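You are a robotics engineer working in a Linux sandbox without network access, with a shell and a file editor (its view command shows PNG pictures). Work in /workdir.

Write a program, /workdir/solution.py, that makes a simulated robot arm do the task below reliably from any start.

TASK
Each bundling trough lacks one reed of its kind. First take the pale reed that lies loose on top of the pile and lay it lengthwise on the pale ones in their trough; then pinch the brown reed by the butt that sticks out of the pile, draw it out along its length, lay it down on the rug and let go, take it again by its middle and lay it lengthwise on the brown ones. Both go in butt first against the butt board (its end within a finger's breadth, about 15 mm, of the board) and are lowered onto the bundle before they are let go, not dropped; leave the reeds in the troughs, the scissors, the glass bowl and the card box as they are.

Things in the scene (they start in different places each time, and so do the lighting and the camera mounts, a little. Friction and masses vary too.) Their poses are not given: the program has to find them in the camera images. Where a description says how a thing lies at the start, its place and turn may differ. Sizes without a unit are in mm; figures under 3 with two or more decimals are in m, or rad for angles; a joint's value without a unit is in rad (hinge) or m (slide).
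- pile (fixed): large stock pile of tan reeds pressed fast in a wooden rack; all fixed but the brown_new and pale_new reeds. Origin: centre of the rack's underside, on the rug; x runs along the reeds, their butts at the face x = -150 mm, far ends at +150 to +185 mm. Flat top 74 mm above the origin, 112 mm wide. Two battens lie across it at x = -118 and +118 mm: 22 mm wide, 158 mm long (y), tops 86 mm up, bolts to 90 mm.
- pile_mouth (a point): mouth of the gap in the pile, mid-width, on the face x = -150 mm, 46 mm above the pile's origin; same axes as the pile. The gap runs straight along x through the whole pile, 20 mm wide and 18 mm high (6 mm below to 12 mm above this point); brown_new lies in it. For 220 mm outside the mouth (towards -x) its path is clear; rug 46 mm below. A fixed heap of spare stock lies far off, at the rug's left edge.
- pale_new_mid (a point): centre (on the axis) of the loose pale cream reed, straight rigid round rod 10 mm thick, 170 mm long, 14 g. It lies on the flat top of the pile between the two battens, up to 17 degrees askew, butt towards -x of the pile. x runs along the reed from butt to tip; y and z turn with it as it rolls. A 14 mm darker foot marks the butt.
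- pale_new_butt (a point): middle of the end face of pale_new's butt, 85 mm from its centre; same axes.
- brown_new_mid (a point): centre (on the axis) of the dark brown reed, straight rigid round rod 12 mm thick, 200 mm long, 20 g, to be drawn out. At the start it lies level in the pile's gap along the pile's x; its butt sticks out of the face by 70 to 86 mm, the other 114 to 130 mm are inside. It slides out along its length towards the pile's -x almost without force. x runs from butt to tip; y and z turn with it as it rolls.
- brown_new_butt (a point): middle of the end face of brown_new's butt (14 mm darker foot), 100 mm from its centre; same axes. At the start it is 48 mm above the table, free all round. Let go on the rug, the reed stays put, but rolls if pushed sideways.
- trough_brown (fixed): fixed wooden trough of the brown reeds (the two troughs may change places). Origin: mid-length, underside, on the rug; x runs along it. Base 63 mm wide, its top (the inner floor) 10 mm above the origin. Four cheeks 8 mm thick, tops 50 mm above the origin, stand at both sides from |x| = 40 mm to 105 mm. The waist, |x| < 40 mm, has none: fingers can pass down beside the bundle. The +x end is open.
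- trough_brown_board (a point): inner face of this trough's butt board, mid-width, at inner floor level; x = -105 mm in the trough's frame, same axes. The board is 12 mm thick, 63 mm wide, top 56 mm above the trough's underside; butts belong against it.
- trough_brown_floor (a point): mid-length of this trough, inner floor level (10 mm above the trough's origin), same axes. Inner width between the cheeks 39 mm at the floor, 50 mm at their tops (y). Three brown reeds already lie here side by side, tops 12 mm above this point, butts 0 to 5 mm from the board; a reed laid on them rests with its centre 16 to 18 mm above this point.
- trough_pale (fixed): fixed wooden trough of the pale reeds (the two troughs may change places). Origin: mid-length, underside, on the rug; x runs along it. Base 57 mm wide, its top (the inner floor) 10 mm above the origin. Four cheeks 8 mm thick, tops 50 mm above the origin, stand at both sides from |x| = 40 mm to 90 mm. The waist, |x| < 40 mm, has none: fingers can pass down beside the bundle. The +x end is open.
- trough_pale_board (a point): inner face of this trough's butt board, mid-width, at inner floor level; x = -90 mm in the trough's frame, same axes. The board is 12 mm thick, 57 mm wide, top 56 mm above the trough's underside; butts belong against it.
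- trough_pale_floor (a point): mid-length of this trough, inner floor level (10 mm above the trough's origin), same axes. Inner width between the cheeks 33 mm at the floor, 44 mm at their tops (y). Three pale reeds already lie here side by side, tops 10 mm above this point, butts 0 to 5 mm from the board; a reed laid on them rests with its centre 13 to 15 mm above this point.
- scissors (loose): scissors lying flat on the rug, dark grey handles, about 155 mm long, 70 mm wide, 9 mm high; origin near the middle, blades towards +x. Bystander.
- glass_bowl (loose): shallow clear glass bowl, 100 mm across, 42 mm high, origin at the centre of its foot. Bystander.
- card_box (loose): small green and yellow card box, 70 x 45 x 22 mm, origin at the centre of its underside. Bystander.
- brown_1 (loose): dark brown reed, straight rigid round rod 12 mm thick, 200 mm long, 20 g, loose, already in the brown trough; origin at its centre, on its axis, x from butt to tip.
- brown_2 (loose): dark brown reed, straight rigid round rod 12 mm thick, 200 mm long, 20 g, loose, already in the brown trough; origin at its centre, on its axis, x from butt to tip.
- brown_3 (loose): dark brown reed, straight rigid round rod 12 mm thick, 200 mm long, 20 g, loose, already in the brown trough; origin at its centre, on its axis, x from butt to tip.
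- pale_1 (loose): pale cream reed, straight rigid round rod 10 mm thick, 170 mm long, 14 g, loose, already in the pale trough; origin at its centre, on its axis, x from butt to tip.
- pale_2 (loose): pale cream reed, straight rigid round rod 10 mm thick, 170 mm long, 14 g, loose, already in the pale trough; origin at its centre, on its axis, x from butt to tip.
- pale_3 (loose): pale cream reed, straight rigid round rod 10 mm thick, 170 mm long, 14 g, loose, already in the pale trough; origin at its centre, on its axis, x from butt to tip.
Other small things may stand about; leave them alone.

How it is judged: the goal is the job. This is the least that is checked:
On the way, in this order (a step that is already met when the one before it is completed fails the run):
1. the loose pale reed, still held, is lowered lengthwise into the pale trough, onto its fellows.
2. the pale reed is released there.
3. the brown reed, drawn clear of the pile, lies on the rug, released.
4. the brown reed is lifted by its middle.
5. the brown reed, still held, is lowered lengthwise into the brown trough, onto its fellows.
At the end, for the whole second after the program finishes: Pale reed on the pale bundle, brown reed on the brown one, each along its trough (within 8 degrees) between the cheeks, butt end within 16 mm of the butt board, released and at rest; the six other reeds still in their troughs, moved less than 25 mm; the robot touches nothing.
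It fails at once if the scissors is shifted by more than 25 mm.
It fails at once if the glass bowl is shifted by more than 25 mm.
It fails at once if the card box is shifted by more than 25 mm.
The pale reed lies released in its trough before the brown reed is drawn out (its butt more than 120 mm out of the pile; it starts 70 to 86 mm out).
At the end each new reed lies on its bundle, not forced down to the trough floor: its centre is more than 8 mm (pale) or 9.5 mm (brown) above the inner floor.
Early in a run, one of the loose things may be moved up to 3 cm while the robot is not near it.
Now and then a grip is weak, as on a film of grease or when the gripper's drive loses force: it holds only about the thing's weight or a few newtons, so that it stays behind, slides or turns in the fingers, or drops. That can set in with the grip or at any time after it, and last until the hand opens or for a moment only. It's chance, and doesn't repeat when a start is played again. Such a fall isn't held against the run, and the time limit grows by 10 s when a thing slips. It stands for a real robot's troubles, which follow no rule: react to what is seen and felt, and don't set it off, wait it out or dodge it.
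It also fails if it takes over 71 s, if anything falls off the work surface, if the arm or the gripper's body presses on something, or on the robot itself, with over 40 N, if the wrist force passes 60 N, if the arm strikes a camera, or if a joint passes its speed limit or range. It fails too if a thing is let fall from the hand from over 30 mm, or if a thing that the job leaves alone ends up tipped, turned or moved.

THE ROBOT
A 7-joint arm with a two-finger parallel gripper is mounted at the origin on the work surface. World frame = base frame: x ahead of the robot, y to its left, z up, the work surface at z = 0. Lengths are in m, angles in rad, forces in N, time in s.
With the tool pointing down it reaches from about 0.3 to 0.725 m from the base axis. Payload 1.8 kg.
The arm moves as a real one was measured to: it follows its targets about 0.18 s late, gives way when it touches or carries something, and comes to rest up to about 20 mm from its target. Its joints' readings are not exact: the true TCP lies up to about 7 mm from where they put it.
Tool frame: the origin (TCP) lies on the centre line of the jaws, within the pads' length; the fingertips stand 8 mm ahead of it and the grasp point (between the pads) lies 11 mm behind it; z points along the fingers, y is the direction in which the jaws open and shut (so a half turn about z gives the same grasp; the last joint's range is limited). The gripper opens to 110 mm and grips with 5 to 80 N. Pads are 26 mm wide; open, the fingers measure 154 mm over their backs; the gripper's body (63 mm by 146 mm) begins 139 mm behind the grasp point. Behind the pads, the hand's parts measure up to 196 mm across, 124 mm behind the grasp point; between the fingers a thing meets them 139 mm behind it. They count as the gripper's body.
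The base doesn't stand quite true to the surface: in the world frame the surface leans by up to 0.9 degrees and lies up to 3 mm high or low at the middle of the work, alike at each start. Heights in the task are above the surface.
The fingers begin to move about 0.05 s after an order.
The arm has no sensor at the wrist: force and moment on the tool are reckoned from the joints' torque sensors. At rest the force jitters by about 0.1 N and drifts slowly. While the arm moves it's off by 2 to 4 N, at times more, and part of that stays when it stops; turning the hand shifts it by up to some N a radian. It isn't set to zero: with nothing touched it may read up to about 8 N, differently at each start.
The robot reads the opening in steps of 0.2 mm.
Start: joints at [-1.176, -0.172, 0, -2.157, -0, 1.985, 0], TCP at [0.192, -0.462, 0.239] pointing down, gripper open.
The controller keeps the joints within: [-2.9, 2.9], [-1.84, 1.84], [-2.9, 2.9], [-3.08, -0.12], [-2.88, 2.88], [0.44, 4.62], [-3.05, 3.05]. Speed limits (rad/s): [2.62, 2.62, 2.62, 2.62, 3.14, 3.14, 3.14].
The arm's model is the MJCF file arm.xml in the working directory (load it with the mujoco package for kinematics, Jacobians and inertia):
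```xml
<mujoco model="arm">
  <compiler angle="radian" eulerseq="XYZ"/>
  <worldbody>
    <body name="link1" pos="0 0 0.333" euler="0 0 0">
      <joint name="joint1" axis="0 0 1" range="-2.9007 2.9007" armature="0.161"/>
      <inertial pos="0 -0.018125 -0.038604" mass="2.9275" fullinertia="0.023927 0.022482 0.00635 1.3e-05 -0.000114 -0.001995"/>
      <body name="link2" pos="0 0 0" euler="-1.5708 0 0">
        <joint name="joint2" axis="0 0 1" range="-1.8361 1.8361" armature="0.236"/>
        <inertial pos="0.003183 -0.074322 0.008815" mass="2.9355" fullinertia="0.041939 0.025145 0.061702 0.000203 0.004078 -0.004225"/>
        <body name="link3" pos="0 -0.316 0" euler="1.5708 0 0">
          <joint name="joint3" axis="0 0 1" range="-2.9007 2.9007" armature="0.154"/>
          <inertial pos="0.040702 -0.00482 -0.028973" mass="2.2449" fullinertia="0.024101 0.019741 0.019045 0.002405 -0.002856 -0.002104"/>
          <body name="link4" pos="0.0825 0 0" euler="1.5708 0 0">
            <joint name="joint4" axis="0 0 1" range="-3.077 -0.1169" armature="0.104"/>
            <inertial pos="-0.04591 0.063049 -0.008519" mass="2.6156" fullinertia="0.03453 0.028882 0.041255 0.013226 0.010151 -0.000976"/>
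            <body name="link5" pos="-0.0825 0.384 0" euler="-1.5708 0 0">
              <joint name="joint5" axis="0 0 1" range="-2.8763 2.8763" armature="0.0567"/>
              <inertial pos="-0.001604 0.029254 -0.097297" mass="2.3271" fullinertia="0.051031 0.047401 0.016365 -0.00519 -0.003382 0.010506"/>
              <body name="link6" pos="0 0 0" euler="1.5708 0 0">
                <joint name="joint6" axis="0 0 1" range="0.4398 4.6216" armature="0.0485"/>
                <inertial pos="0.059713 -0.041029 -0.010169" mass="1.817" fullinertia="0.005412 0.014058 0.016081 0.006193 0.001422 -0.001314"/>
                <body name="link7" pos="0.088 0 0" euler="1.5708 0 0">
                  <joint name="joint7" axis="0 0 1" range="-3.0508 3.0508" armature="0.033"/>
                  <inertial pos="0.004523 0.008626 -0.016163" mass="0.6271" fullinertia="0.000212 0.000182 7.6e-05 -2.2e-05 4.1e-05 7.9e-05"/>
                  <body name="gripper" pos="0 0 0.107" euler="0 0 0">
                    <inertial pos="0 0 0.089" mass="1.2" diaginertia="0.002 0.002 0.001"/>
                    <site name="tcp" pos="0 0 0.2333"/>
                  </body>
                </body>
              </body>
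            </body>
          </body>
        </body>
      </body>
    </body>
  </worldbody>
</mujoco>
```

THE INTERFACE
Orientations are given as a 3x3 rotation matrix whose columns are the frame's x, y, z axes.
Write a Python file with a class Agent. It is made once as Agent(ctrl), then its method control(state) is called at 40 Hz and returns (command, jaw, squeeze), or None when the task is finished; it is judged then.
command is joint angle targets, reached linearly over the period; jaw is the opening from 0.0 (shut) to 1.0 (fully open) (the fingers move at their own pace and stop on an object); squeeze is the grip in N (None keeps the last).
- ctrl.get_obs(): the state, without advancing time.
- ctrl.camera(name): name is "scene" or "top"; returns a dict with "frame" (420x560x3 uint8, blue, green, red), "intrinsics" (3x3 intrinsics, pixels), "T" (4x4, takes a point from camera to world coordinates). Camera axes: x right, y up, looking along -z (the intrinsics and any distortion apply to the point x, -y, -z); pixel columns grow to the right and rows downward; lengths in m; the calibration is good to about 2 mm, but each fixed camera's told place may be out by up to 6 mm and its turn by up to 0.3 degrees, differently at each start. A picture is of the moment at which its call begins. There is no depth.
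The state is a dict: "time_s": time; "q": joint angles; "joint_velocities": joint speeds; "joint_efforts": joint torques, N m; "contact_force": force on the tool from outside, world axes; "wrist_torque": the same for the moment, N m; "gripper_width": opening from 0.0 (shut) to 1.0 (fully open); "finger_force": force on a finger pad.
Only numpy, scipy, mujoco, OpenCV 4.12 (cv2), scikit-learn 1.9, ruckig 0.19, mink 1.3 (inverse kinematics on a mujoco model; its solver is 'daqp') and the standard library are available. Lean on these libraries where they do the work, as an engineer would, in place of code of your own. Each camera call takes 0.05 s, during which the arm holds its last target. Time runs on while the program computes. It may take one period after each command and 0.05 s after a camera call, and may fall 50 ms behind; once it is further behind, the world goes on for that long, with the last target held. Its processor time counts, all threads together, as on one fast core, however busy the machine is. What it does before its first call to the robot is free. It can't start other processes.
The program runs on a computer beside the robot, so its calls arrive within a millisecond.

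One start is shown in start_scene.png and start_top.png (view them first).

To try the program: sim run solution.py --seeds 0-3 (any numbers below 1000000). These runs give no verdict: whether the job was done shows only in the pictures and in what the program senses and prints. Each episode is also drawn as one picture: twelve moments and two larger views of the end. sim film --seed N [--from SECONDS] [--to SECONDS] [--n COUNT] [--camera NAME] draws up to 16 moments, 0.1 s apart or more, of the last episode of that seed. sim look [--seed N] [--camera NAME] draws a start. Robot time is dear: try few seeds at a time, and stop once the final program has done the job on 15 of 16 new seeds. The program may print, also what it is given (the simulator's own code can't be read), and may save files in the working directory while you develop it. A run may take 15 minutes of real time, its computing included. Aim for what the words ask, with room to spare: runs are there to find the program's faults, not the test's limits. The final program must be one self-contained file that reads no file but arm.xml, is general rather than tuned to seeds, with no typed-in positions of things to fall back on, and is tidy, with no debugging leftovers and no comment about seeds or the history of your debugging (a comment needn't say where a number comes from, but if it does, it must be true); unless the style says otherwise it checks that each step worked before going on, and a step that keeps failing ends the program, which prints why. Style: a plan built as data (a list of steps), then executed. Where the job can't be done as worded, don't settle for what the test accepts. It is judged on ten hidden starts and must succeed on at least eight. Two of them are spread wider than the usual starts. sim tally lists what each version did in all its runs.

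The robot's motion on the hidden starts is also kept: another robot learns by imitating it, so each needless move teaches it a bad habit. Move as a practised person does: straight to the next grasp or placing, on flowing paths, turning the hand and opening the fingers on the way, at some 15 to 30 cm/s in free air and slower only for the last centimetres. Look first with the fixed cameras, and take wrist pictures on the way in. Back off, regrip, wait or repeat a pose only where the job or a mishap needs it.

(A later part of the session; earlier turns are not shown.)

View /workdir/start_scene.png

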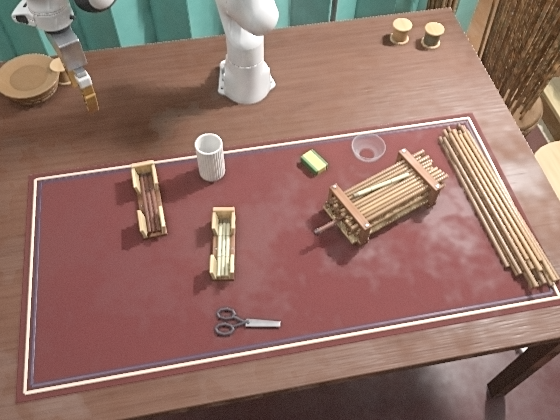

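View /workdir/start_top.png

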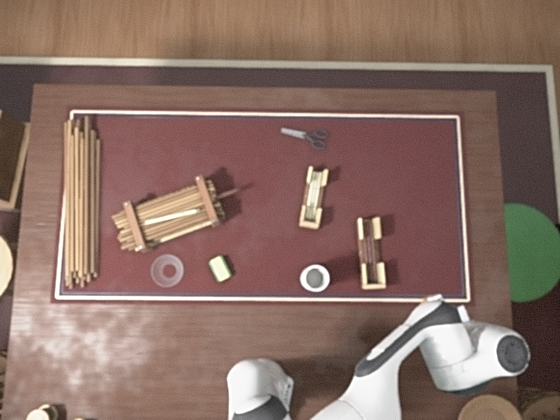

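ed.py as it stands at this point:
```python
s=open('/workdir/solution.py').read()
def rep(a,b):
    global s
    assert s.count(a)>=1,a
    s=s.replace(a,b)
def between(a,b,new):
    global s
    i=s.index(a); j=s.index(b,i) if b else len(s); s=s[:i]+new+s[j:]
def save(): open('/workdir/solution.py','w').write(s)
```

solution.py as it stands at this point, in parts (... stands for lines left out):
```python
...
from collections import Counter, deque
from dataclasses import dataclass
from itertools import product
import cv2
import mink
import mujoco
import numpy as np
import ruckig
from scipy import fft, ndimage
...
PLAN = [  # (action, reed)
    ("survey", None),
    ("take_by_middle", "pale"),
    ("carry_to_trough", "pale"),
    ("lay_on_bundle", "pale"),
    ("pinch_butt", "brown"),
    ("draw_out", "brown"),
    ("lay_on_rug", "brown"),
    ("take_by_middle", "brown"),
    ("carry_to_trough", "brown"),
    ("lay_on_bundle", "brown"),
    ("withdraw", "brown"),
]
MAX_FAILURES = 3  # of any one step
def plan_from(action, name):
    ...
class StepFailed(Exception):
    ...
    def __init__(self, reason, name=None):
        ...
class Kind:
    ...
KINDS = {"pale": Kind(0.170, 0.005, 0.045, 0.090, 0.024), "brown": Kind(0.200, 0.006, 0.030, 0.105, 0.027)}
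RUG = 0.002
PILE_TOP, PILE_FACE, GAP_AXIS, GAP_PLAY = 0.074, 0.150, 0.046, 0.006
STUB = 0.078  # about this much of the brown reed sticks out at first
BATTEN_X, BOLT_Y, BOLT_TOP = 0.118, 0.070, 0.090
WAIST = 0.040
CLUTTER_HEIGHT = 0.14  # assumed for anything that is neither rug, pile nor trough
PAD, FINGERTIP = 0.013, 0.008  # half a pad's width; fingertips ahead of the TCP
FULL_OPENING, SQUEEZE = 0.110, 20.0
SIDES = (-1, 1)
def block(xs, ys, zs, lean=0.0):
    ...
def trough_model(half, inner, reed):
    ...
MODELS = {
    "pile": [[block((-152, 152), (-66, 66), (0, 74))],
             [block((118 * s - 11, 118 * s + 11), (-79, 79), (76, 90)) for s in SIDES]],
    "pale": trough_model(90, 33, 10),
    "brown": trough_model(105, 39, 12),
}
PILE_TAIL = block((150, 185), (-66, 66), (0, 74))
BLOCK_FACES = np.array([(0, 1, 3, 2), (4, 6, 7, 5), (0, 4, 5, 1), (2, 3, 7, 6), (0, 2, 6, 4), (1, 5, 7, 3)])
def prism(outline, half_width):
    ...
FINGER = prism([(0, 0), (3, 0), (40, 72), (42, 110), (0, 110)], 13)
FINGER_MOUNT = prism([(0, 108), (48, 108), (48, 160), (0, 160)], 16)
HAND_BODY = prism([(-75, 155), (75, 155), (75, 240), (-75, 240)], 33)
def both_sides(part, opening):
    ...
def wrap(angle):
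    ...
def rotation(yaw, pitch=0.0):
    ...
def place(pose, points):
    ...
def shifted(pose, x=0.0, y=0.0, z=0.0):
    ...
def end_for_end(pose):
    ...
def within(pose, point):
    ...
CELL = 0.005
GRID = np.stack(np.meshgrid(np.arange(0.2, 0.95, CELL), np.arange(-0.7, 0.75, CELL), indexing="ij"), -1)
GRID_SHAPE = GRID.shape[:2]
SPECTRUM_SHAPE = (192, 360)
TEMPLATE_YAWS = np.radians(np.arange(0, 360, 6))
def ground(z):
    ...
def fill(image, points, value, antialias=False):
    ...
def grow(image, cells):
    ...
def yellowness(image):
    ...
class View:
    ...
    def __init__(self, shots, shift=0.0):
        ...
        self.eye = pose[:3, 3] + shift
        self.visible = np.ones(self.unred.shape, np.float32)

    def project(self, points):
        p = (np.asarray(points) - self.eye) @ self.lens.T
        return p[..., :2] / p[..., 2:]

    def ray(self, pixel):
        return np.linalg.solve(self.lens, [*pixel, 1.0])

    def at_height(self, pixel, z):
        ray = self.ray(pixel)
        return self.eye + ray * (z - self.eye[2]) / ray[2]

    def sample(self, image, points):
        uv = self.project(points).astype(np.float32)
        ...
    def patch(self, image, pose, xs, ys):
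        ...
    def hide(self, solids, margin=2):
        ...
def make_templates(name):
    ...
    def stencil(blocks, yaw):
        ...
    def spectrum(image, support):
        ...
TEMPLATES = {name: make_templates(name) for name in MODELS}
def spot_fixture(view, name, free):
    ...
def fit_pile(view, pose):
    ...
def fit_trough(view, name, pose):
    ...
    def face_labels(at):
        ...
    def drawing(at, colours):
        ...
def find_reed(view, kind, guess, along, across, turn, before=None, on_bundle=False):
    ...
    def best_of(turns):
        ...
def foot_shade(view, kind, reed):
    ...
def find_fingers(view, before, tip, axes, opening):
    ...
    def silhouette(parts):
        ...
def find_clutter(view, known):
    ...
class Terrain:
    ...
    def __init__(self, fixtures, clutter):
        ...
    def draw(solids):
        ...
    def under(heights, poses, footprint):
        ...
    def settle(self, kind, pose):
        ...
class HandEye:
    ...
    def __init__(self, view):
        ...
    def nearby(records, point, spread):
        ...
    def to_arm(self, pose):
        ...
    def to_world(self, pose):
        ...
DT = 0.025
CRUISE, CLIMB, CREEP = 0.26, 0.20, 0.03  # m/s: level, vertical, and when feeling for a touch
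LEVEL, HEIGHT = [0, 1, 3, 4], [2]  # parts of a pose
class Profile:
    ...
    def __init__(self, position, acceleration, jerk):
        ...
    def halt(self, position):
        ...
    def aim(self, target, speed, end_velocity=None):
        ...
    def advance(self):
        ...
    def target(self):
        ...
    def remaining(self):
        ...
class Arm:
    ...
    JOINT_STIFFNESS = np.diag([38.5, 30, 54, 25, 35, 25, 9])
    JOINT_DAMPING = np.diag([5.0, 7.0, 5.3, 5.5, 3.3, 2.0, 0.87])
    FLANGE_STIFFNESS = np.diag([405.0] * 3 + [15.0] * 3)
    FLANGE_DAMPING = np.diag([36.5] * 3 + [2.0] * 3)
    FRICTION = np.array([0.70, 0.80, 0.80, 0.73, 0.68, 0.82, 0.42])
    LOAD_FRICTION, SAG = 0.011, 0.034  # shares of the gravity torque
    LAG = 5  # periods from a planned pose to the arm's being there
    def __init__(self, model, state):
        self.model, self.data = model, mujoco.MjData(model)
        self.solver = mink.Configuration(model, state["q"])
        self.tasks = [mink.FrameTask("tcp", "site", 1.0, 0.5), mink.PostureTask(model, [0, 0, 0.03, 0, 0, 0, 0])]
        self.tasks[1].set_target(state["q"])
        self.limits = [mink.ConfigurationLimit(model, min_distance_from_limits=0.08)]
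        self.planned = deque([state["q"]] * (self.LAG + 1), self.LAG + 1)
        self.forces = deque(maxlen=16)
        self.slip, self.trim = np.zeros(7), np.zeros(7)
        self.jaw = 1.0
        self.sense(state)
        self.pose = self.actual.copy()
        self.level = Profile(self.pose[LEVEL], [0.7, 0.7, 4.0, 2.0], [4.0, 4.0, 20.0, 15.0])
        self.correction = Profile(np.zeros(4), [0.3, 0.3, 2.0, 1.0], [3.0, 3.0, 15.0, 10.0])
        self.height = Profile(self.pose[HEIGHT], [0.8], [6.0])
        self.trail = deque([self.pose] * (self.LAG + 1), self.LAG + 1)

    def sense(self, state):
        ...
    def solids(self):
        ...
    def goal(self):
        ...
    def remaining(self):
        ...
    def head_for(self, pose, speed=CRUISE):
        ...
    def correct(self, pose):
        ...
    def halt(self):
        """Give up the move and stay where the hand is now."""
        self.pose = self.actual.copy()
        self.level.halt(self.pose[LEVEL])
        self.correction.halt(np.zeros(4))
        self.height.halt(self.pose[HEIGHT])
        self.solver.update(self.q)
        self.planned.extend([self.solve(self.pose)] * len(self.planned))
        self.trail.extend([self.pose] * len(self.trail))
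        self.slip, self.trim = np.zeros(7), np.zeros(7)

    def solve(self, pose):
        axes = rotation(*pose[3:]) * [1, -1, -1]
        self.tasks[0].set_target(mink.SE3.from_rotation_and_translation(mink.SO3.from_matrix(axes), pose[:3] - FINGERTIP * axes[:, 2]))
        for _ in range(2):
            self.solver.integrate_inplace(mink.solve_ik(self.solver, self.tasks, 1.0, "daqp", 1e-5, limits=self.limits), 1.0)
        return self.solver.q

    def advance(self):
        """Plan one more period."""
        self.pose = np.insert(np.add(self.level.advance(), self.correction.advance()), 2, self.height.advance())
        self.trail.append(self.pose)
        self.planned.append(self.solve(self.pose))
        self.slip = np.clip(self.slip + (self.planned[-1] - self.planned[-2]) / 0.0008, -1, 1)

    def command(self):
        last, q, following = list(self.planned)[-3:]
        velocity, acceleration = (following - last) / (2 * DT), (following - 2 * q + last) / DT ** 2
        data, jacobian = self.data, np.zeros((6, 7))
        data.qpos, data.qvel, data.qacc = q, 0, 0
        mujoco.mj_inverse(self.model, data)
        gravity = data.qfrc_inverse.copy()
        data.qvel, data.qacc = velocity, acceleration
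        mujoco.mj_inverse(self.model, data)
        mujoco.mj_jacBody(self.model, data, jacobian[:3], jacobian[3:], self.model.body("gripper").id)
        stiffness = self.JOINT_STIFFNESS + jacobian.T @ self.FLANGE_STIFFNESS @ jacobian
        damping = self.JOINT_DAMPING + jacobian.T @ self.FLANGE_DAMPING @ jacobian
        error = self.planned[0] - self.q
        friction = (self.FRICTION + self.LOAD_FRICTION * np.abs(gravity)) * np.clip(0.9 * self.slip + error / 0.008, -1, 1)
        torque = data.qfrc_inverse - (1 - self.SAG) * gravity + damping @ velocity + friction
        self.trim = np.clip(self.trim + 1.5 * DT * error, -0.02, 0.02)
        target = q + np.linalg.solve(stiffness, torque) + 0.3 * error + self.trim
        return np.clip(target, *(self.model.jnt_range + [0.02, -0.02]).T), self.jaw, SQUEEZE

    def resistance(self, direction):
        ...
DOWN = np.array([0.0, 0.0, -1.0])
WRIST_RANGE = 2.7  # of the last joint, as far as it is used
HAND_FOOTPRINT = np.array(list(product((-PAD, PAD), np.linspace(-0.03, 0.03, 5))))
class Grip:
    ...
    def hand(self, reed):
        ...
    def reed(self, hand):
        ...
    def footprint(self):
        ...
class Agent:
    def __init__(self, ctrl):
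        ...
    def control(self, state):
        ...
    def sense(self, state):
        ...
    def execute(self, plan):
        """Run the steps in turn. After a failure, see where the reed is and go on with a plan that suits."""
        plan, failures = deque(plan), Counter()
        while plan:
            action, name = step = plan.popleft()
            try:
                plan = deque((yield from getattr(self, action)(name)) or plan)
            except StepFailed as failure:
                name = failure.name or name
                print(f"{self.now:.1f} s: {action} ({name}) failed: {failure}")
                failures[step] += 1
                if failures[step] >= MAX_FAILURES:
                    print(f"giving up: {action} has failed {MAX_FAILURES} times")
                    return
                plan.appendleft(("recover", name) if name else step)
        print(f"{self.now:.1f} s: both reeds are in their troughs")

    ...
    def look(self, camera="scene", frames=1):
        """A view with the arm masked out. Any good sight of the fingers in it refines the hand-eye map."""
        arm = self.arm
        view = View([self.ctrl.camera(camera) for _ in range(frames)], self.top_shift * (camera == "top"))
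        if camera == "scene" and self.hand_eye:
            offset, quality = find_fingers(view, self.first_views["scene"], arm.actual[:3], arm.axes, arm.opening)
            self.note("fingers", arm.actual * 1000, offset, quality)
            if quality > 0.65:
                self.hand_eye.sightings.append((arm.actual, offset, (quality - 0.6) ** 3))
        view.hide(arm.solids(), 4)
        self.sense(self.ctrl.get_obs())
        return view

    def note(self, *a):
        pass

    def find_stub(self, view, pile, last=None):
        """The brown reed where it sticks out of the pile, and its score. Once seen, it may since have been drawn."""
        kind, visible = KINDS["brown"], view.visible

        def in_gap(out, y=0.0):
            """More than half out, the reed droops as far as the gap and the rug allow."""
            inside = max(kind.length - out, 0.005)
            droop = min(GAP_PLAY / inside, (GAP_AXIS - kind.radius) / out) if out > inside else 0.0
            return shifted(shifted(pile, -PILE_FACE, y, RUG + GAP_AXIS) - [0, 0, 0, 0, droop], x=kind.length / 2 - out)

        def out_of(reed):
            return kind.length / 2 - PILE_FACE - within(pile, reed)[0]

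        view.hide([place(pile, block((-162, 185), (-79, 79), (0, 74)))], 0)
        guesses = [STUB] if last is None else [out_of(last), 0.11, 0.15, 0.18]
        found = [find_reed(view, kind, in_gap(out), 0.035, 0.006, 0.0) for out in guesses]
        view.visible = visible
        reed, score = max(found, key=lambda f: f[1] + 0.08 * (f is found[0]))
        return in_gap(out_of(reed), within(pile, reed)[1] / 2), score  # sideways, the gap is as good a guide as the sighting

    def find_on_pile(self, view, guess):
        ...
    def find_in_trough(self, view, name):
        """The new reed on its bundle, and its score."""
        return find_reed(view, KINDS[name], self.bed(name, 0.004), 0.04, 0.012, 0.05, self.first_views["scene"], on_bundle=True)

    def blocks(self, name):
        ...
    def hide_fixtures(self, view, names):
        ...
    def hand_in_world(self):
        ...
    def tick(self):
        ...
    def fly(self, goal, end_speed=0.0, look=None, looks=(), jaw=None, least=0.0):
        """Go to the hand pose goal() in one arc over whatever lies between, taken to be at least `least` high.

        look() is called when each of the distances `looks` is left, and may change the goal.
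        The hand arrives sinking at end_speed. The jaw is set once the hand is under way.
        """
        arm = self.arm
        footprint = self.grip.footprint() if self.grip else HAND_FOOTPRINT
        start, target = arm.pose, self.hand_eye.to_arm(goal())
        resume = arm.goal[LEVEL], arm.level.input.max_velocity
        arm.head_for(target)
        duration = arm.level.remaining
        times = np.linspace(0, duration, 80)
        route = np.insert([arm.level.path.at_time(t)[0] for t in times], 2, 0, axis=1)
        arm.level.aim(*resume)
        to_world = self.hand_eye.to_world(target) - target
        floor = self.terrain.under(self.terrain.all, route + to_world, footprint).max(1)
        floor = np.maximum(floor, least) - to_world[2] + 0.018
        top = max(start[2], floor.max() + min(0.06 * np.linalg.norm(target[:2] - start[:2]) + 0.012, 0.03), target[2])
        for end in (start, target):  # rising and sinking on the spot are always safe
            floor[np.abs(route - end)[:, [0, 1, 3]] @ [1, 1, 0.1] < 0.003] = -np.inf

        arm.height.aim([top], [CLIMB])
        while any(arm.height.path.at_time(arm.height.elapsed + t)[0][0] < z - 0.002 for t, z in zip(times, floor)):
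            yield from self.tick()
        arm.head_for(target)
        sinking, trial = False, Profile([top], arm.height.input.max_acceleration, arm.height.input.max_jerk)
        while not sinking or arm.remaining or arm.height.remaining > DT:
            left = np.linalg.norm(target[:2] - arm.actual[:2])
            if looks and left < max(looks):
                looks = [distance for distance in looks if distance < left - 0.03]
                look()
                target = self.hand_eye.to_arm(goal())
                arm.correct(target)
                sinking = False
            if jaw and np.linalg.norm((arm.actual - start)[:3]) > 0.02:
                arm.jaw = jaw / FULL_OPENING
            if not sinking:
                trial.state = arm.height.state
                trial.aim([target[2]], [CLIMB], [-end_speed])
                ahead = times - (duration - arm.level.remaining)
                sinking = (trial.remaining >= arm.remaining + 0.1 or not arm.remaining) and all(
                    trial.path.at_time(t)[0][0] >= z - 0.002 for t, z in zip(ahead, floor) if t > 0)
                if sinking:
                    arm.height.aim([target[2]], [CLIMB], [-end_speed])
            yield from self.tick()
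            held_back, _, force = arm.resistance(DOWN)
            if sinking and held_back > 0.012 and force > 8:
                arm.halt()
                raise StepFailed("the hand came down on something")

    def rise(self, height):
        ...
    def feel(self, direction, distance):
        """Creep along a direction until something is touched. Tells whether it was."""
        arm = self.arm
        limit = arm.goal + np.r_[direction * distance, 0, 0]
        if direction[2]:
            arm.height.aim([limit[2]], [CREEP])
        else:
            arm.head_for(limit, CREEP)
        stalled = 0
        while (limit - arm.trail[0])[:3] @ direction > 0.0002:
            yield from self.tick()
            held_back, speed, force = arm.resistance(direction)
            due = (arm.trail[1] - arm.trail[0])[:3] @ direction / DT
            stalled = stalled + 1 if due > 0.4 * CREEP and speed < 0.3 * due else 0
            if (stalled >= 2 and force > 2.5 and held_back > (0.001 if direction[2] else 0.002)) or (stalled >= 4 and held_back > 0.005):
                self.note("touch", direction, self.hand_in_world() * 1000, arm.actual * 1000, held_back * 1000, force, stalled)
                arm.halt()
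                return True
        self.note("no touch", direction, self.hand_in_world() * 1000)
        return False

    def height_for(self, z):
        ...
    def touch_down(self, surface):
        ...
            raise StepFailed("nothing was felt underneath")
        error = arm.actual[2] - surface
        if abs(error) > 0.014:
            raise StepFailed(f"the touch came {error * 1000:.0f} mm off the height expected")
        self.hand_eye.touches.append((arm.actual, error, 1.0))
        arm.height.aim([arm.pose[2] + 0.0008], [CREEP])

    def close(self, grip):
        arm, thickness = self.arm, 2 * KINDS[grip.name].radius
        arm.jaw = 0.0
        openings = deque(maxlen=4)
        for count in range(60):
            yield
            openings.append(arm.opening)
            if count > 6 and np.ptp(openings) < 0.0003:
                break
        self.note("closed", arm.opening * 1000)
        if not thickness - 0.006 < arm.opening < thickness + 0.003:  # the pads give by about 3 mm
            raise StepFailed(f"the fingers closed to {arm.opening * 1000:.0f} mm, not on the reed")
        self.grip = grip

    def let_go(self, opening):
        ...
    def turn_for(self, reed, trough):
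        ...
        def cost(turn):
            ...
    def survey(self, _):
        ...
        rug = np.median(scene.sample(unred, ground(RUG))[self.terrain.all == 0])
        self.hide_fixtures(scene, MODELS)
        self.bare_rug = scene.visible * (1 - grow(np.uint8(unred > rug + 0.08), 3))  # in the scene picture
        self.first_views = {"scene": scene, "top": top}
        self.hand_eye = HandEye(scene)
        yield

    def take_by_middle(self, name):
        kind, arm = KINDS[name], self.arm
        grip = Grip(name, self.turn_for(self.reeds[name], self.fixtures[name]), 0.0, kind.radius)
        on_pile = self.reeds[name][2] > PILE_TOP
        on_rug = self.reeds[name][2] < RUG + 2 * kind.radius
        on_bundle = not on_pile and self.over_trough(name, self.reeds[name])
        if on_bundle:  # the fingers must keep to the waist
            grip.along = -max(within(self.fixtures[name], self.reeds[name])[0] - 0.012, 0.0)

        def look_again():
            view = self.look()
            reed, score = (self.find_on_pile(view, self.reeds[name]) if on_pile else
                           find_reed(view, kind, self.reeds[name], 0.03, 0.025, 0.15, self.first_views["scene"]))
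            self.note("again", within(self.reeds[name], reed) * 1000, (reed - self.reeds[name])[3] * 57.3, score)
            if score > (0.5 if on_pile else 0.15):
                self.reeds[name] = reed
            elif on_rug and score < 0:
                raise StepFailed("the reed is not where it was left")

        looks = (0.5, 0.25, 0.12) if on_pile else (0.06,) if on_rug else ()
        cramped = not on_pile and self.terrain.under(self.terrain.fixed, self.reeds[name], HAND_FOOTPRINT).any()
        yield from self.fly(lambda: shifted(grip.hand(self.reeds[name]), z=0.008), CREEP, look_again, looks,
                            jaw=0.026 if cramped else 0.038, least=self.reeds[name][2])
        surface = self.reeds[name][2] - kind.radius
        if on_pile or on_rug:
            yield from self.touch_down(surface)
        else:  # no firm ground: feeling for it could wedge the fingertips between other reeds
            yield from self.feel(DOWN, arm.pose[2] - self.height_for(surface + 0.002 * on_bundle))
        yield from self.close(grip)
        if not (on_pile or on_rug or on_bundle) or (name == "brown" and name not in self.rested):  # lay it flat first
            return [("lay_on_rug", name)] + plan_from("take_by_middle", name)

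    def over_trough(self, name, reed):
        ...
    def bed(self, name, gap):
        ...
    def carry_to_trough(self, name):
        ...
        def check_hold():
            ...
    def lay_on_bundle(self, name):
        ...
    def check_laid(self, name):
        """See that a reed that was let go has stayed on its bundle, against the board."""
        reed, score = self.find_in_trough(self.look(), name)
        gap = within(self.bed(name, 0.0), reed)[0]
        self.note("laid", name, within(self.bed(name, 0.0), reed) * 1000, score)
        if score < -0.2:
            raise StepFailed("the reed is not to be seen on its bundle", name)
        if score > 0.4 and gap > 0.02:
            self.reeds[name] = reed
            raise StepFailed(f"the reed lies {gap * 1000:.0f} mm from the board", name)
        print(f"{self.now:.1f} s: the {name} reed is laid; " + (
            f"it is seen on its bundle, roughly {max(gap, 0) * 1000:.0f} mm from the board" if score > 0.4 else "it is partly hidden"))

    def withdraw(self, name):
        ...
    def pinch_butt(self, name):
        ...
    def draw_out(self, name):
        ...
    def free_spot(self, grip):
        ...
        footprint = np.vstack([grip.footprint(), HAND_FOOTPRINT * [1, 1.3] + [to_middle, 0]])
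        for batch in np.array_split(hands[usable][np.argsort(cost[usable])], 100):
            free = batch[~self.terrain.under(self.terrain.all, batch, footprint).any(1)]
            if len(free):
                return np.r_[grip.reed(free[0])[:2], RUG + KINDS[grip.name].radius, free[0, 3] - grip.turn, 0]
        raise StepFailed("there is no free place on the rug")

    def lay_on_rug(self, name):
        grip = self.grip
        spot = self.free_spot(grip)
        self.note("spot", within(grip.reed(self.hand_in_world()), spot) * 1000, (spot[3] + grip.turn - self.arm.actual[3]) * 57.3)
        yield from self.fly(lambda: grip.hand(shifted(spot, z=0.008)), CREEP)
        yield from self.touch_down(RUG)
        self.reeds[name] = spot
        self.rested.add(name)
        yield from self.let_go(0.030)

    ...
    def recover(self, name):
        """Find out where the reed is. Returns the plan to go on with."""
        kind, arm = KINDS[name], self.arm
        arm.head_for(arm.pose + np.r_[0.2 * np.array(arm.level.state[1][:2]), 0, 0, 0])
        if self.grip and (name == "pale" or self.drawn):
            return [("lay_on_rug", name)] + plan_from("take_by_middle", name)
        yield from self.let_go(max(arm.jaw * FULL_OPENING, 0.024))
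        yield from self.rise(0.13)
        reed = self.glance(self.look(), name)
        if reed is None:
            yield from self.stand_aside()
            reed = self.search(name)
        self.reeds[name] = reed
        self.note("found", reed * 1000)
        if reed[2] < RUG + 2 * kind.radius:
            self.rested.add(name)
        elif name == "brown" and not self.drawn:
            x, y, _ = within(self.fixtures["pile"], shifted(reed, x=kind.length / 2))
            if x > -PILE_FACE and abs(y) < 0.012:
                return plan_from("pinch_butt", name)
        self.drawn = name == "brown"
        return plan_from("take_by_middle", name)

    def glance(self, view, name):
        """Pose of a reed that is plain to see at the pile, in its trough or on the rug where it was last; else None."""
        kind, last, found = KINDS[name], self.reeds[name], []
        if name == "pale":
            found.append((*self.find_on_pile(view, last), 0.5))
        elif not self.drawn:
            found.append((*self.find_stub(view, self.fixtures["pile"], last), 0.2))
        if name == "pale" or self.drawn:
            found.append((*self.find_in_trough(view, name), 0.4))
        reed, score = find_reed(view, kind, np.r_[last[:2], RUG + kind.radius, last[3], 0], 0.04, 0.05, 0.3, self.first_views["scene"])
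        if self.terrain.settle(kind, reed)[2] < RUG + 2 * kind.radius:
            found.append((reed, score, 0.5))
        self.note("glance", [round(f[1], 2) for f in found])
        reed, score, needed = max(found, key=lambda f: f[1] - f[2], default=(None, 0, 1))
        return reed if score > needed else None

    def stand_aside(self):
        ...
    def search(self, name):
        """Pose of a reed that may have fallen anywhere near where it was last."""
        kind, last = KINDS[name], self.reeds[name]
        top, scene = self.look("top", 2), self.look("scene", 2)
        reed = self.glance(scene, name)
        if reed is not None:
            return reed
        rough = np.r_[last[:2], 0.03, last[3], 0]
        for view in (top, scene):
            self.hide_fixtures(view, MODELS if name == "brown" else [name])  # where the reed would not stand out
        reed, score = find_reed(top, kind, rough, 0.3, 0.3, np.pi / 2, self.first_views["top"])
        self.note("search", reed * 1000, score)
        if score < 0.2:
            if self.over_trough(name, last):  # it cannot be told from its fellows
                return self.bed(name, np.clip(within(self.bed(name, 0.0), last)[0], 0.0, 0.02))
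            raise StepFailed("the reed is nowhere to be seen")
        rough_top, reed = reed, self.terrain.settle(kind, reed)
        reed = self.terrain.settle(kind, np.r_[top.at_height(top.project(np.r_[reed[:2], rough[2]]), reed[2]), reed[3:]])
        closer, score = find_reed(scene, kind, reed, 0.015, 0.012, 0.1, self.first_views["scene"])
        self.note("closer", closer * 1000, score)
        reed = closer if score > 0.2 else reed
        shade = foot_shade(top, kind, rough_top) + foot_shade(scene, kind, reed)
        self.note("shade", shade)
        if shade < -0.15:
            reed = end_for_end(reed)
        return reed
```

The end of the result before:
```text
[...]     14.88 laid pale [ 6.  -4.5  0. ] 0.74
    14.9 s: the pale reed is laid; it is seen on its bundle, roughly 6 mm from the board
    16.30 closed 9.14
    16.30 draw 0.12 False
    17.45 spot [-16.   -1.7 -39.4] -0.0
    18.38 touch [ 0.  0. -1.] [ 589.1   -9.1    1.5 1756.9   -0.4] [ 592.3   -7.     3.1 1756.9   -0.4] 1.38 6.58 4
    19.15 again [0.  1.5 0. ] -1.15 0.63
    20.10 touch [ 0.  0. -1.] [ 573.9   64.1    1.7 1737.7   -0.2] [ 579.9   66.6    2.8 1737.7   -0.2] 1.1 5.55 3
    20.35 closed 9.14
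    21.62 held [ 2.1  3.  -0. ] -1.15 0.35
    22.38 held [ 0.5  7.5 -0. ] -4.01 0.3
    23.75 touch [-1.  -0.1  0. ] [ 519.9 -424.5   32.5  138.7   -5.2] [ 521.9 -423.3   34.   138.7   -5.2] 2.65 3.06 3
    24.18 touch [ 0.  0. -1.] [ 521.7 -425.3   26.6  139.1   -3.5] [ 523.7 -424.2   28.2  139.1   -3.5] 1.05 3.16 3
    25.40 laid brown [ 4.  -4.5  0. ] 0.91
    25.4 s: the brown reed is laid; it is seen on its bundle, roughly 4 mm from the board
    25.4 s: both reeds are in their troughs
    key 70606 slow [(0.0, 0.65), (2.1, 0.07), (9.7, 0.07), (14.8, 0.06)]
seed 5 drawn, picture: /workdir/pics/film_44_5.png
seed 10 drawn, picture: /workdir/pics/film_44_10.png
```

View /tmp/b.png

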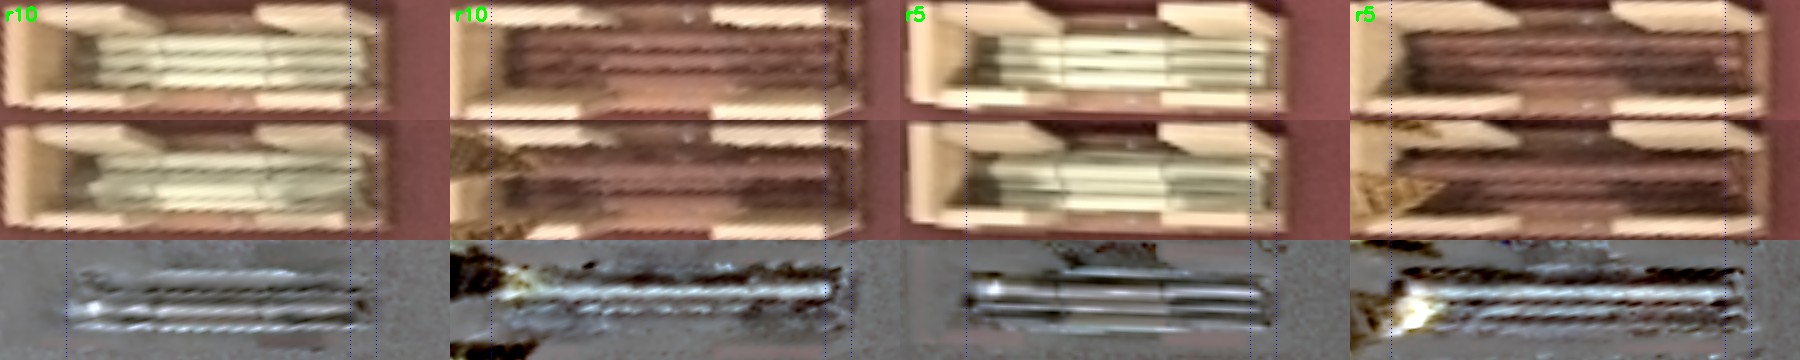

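```bash
cd /workdir; cp solution.py /tmp/with_notes.py; python - <<'E'
from ed import *
import ed
rep("    def note(self, *a):\n        pass\n\n","")
ed.s="\n".join(l for l in ed.s.split("\n") if "self.note(" not in l)
rep('''        shade = foot_shade(top, kind, rough_top) + foot_shade(scene, kind, reed)
        if shade < -0.15:
            reed = end_for_end(reed)
        return reed
''','''        shade = foot_shade(top, kind, seen) + foot_shade(scene, kind, reed)
        return end_for_end(reed) if shade < -0.15 else reed
''')
rep("reed, score = find_reed(top, kind, rough,","seen, score = find_reed(top, kind, rough,")
rep("        rough_top, reed = reed, self.terrain.settle(kind, reed)\n","        height = self.terrain.settle(kind, seen)[2]\n")
rep("np.r_[top.at_height(top.project(np.r_[reed[:2], rough[2]]), reed[2]), reed[3:]]","np.r_[top.at_height(top.project(seen[:3]), height), seen[3:]]")
rep("""        self.tasks[0].set_target(mink.SE3.from_rotation_and_translation(mink.SO3.from_matrix(axes), pose[:3] - FINGERTIP * axes[:, 2]))
""","""        tcp = pose[:3] - FINGERTIP * axes[:, 2]
        self.tasks[0].set_target(mink.SE3.from_rotation_and_translation(mink.SO3.from_matrix(axes), tcp))
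""")
rep("""            if (stalled >= 2 and force > 2.5 and held_back > (0.001 if direction[2] else 0.002)) or (stalled >= 4 and held_back > 0.005):
""","""            pushed_back = stalled >= 2 and force > 2.5 and held_back > (0.001 if direction[2] else 0.002)
            if pushed_back or (stalled >= 4 and held_back > 0.005):
""")
rep("        return in_gap(out_of(reed), within(pile, reed)[1] / 2), score  # sideways, the gap is as good a guide as the sighting","        y = within(pile, reed)[1] / 2  # sideways, the gap's middle is as good a guide as the sighting\n        return in_gap(out_of(reed), y), score")
rep("""        reed, score = find_reed(view, kind, np.r_[last[:2], RUG + kind.radius, last[3], 0], 0.04, 0.05, 0.3, self.first_views["scene"])
""","""        on_rug = np.r_[last[:2], RUG + kind.radius, last[3], 0]
        reed, score = find_reed(view, kind, on_rug, 0.04, 0.05, 0.3, self.first_views["scene"])
""")
rep("""        return find_reed(view, KINDS[name], self.bed(name, 0.004), 0.04, 0.012, 0.05, self.first_views["scene"], on_bundle=True)""","""        bed = self.bed(name, 0.004)
        return find_reed(view, KINDS[name], bed, 0.04, 0.012, 0.05, self.first_views["scene"], on_bundle=True)""")
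rep("""        print(f"{self.now:.1f} s: the {name} reed is laid; " + (
            f"it is seen on its bundle, roughly {max(gap, 0) * 1000:.0f} mm from the board" if score > 0.4 else "it is partly hidden"))
""","""        sight = f"seen on its bundle, roughly {max(gap, 0) * 1000:.0f} mm from the board" if score > 0.4 else "partly hidden"
        print(f"{self.now:.1f} s: the {name} reed is laid and is {sight}")
""")
rep("    def take_by_middle(self, name):\n","    def take_by_middle(self, name):\n        \"\"\"Grip a loose reed at its middle with the fingertips.\"\"\"\n")
rep("    def lay_on_rug(self, name):\n","    def lay_on_rug(self, name):\n        \"\"\"Lower the held reed onto a free place on the rug and let go.\"\"\"\n")
rep("    def close(self, grip):\n","    def close(self, grip):\n        \"\"\"Shut the fingers and check that they stop on the reed.\"\"\"\n")
rep('''"""Run the steps in turn. After a failure, see where the reed is and go on with a plan that suits."""''','''"""Run the steps in turn. A step may return a plan to replace the rest, as `recover` does after a failure."""''')
rep("        self.slip, self.trim = np.zeros(7), np.zeros(7)\n        self.jaw","        self.slip, self.trim = np.zeros(7), np.zeros(7)  # the way each joint slides; the integrated error\n        self.jaw")
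rep("    def command(self):\n","    def command(self):\n        \"\"\"Joint targets that make the servo give the torque the plan needs, with the jaw and the squeeze.\"\"\"\n")
rep("        arm.head_for(arm.pose + np.r_[0.2 * np.array(arm.level.state[1][:2]), 0, 0, 0])\n","        arm.head_for(arm.pose + np.r_[0.2 * np.array(arm.level.state[1][:2]), 0, 0, 0])  # brake\n")
rep("        arm.head_for(target)\n        duration","        arm.head_for(target)  # a trial, to learn the route\n        duration")
rep("    def ray(self, pixel):\n        return np.linalg.solve(self.lens, [*pixel, 1.0])\n\n","")
rep("ray = self.ray(pixel)","ray = np.linalg.solve(self.lens, [*pixel, 1.0])")
ed.save()
E
awk 'length>130{print FILENAME": "FNR": "length}' solution.py; grep -n -i -E "note|seed|debug" solution.py; python - <<'E'
import ast,re
src=open('/workdir/solution.py').read(); t=ast.parse(src)
names=[n.name for n in ast.walk(t) if isinstance(n,(ast.FunctionDef,ast.ClassDef))]+[x.id for n in t.body if isinstance(n,ast.Assign) for x in ast.walk(n.targets[0]) if isinstance(x,ast.Name)]
print([n for n in names if len(re.findall(r'\b'+n+r'\b',src))<2])
E
sed -n '/def survey/,/def draw_out/p' solution.py; sim run solution.py --seeds 100-107
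```

```text
['Agent', 'control']
    def survey(self, _):
        """Find the pile, the troughs, both reeds and the free rug."""
        top, scene = self.look("top", 2), self.look("scene", 2)
        free, shifts = np.ones(GRID_SHAPE, np.float32), []
        for name, room in (("pile", 0.15), ("pale", 0.06), ("brown", 0.06)):
            rough = spot_fixture(top, name, free)
            fit = fit_pile if name == "pile" else lambda view, pose: fit_trough(view, name, pose)
            above, quality = fit(top, rough)
            pose, scene_quality = fit(scene, above + (shifts[-1] if shifts else 0))
            if quality < 0.3 or scene_quality < 0.55:
                raise StepFailed(f"the {name} fixture is not to be seen")
            shifts.append((pose - above) * [1, 1, 0, 0, 0])
            self.fixtures[name] = np.r_[pose[:3], (pose[3] + above[3]) / 2, 0]
            free *= np.linalg.norm(GRID - pose[:2], axis=-1) > room
        self.top_shift = np.mean(shifts, 0)[:3]
        top.eye += self.top_shift

        ends = self.fixtures["pile"], end_for_end(self.fixtures["pile"])
        pile = self.fixtures["pile"] = max(ends, key=lambda end: sum(self.find_stub(v, end)[1] for v in (scene, top)))
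        self.reeds["brown"], brown_score = self.find_stub(scene, pile)
        pale, pale_score = self.find_on_pile(scene, pile)
        shade = foot_shade(scene, KINDS["pale"], pale) + foot_shade(top, KINDS["pale"], self.find_on_pile(top, pile)[0])
        self.reeds["pale"] = pale if shade > 0 else end_for_end(pale)
        if brown_score < 0.05 or pale_score < 0.25:
            raise StepFailed("a reed is not to be seen")
        stub = place(self.reeds["brown"] * [1, 1, 0, 1, 1], block((-100, 100), (-6, 6), (40, 52)))
        fixtures = [self.blocks(name) for name in MODELS]
        self.terrain = Terrain(fixtures, find_clutter(top, sum(fixtures, [stub])))
        unred = cv2.GaussianBlur(scene.unred, (0, 0), 0.7)
        rug = np.median(scene.sample(unred, ground(RUG))[self.terrain.all == 0])
        self.hide_fixtures(scene, MODELS)
        self.bare_rug = scene.visible * (1 - grow(np.uint8(unred > rug + 0.08), 3))  # in the scene picture
        self.first_views = {"scene": scene, "top": top}
        self.hand_eye = HandEye(scene)
        yield

    def take_by_middle(self, name):
        """Grip a loose reed at its middle with the fingertips."""
        kind, arm = KINDS[name], self.arm
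        grip = Grip(name, self.turn_for(self.reeds[name], self.fixtures[name]), 0.0, kind.radius)
        on_pile = self.reeds[name][2] > PILE_TOP
        on_rug = self.reeds[name][2] < RUG + 2 * kind.radius
        on_bundle = not on_pile and self.over_trough(name, self.reeds[name])
        if on_bundle:  # the fingers must keep to the waist
            grip.along = -max(within(self.fixtures[name], self.reeds[name])[0] - 0.012, 0.0)

        def look_again():
            view = self.look()
            reed, score = (self.find_on_pile(view, self.reeds[name]) if on_pile else
                           find_reed(view, kind, self.reeds[name], 0.03, 0.025, 0.15, self.first_views["scene"]))
            if score > (0.5 if on_pile else 0.15):
                self.reeds[name] = reed
            elif on_rug and score < 0:
                raise StepFailed("the reed is not where it was left")

        looks = (0.5, 0.25, 0.12) if on_pile else (0.06,) if on_rug else ()
        cramped = not on_pile and self.terrain.under(self.terrain.fixed, self.reeds[name], HAND_FOOTPRINT).any()
        yield from self.fly(lambda: shifted(grip.hand(self.reeds[name]), z=0.008), CREEP, look_again, looks,
                            jaw=0.026 if cramped else 0.038, least=self.reeds[name][2])
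        surface = self.reeds[name][2] - kind.radius
        if on_pile or on_rug:
            yield from self.touch_down(surface)
        else:  # no firm ground: feeling for it could wedge the fingertips between other reeds
            yield from self.feel(DOWN, arm.pose[2] - self.height_for(surface + 0.002 * on_bundle))
        yield from self.close(grip)
        if not (on_pile or on_rug or on_bundle) or (name == "brown" and name not in self.rested):  # lay it flat first
            return [("lay_on_rug", name)] + plan_from("take_by_middle", name)

    def over_trough(self, name, reed):
        """Whether a reed is lengthwise between the cheeks of its trough."""
        x, y, _ = within(self.fixtures[name], reed)
        return abs(x) < 0.04 and abs(y) < 0.02 and abs(wrap(reed[3] - self.fixtures[name][3])) < 0.2

    def bed(self, name, gap):
        """Pose of a reed on its bundle, its butt this far from the board, with the yaw nearest the held reed's."""
        kind = KINDS[name]
        pose = shifted(self.fixtures[name], x=kind.length / 2 - kind.board + gap, z=RUG + kind.rest)
        yaw = self.grip.reed(self.arm.pose)[3] if self.grip else pose[3]
        pose[3] = yaw + wrap(pose[3] - yaw)
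        return pose

    def carry_to_trough(self, name):
        """Bring the reed to just above its bundle, a little short of the board."""
        kind, grip = KINDS[name], self.grip

        def check_hold():
            held = grip.reed(self.hand_in_world())
            view = self.look()
            view.visible = view.visible * self.bare_rug
            reed, score = find_reed(view, kind, held, 0.012, 0.008, 0.05, self.first_views["scene"])
            if score < -0.1:
                raise StepFailed("the reed has turned or slid in the fingers")

        bed = self.bed(name, 0.012)
        distance = np.linalg.norm(bed[:2] - self.hand_in_world()[:2])
        looks = (0.6 * distance, 0.1) if distance > 0.3 else (0.6 * distance,)
        yield from self.fly(lambda: grip.hand(shifted(bed, z=0.009)), look=check_hold, looks=looks)

    def lay_on_bundle(self, name):
        """Butt the reed against the board, lower it onto the bundle and let go."""
        kind, grip, arm, trough = KINDS[name], self.grip, self.arm, self.fixtures[name]
        to_board = -rotation(trough[3])[:, 0]
        room = within(trough, self.hand_in_world())[0] + WAIST - PAD - 0.004
        if (yield from self.feel(to_board, room)):
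            arm.head_for(arm.pose - np.r_[0.002 * to_board, 0, 0], CREEP)
        yield from self.touch_down(RUG + kind.rest - kind.radius + 0.002)
        self.reeds[name] = grip.reed(self.hand_in_world())
        yield from self.let_go(2 * kind.radius + 0.012)

    def check_laid(self, name):
        """See that a reed that was let go has stayed on its bundle, against the board."""
        reed, score = self.find_in_trough(self.look(), name)
        gap = within(self.bed(name, 0.0), reed)[0]
        if score < -0.2:
            raise StepFailed("the reed is not to be seen on its bundle", name)
        if score > 0.4 and gap > 0.02:
            self.reeds[name] = reed
            raise StepFailed(f"the reed lies {gap * 1000:.0f} mm from the board", name)
        sight = f"seen on its bundle, roughly {max(gap, 0) * 1000:.0f} mm from the board" if score > 0.4 else "partly hidden"
        print(f"{self.now:.1f} s: the {name} reed is laid and is {sight}")

    def withdraw(self, name):
        """Lift the hand off, and see that the reed has stayed in its trough."""
        yield from self.rise(0.15)
        self.check_laid(name)

    def pinch_butt(self, name):
        """Pinch the brown reed near its butt. On the way there, see that the pale one has stayed in its trough."""
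        kind = KINDS[name]
        reed, score = self.find_stub(self.look(), self.fixtures["pile"], self.reeds[name])
        if score > 0.2:
            self.reeds[name] = reed
        grip = Grip(name, self.turn_for(self.reeds[name], self.fixtures[name]), 0.026 - kind.length / 2, 0.007)
        hand = grip.hand(self.reeds[name])
        distance = np.linalg.norm(hand[:2] - self.hand_in_world()[:2])
        yield from self.fly(lambda: hand, look=lambda: self.check_laid("pale"), looks=[max(distance - 0.14, 0.03)],
                            jaw=0.034, least=RUG + GAP_AXIS + kind.radius)
        yield from self.close(grip)

    def draw_out(self, name):
seed 100: ran (24.18 s, 0.36 s of it while the program computed)
  peaks (forces smoothed over 0.04 s; joint_speed as a share of its limit): {'wrist_N': 9.94, 'joint_speed': 0.31}
  printed:
    11.3 s: the pale reed is laid and is seen on its bundle, roughly 2 mm from the board
    22.9 s: the brown reed is laid and is seen on its bundle, roughly 4 mm from the board
    22.9 s: both reeds are in their troughs
seed 101: ran (22.48 s, 0.31 s of it while the program computed)
  peaks (forces smoothed over 0.04 s; joint_speed as a share of its limit): {'wrist_N': 9.11, 'joint_speed': 0.37}
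  printed:
    10.8 s: the pale reed is laid and is seen on its bundle, roughly 4 mm from the board
    21.2 s: the brown reed is laid and is seen on its bundle, roughly 4 mm from the board
    21.2 s: both reeds are in their troughs
seed 102: ran (24.67 s, 0.42 s of it while the program computed)
  peaks (forces smoothed over 0.04 s; joint_speed as a share of its limit): {'wrist_N': 8.95, 'joint_speed': 0.31}
  printed:
    11.9 s: the pale reed is laid and is seen on its bundle, roughly 0 mm from the board
    23.4 s: the brown reed is laid and is seen on its bundle, roughly 0 mm from the board
    23.4 s: both reeds are in their troughs
seed 103: ran (21.18 s, 0.43 s of it while the program computed)
  peaks (forces smoothed over 0.04 s; joint_speed as a share of its limit): {'wrist_N': 9.07, 'joint_speed': 0.36}
  printed:
    9.9 s: the pale reed is laid and is seen on its bundle, roughly 0 mm from the board
    19.9 s: the brown reed is laid and is seen on its bundle, roughly 10 mm from the board
    19.9 s: both reeds are in their troughs
seed 104: ran (24.53 s, 0.48 s of it while the program computed)
  peaks (forces smoothed over 0.04 s; joint_speed as a share of its limit): {'wrist_N': 8.25, 'joint_speed': 0.38}
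  printed:
    5.2 s: carry_to_trough (pale) failed: the reed has left the fingers
    13.1 s: the pale reed is laid and is seen on its bundle, roughly 2 mm from the board
    23.2 s: the brown reed is laid and is seen on its bundle, roughly 4 mm from the board
    23.2 s: both reeds are in their troughs
seed 105: ran (22.72 s, 0.33 s of it while the program computed)
  peaks (forces smoothed over 0.04 s; joint_speed as a share of its limit): {'wrist_N': 8.18, 'joint_speed': 0.31}
  printed:
    10.9 s: the pale reed is laid and is seen on its bundle, roughly 2 mm from the board
    21.4 s: the brown reed is laid and is seen on its bundle, roughly 4 mm from the board
    21.4 s: both reeds are in their troughs
seed 106: ran (2.68 s, 0.78 s of it while the program computed)
  peaks (forces smoothed over 0.04 s; joint_speed as a share of its limit): {'wrist_N': 0.07, 'joint_speed': 0.0}
  printed:
    0.2 s: survey (None) failed: a reed is not to be seen
    0.7 s: survey (None) failed: a reed is not to be seen
    1.1 s: survey (None) failed: a reed is not to be seen
    giving up: survey has failed 3 times
seed 107: ran (25.12 s, 0.28 s of it while the program computed)
  peaks (forces smoothed over 0.04 s; joint_speed as a share of its limit): {'wrist_N': 8.45, 'joint_speed': 0.47}
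  printed:
    10.9 s: the pale reed is laid and is seen on its bundle, roughly 0 mm from the board
    23.8 s: the brown reed is laid and is seen on its bundle, roughly 4 mm from the board
    23.8 s: both reeds are in their troughs
seed 100 drawn, picture: /workdir/pics/film_52_100.png
seed 101 drawn, picture: /workdir/pics/film_52_101.png
seed 102 drawn, picture: /workdir/pics/film_52_102.png
seed 103 drawn, picture: /workdir/pics/film_52_103.png
seed 104 drawn, picture: /workdir/pics/film_52_104.png
seed 105 drawn, picture: /workdir/pics/film_52_105.png
seed 107 drawn, picture: /workdir/pics/film_52_107.png
8 run
```

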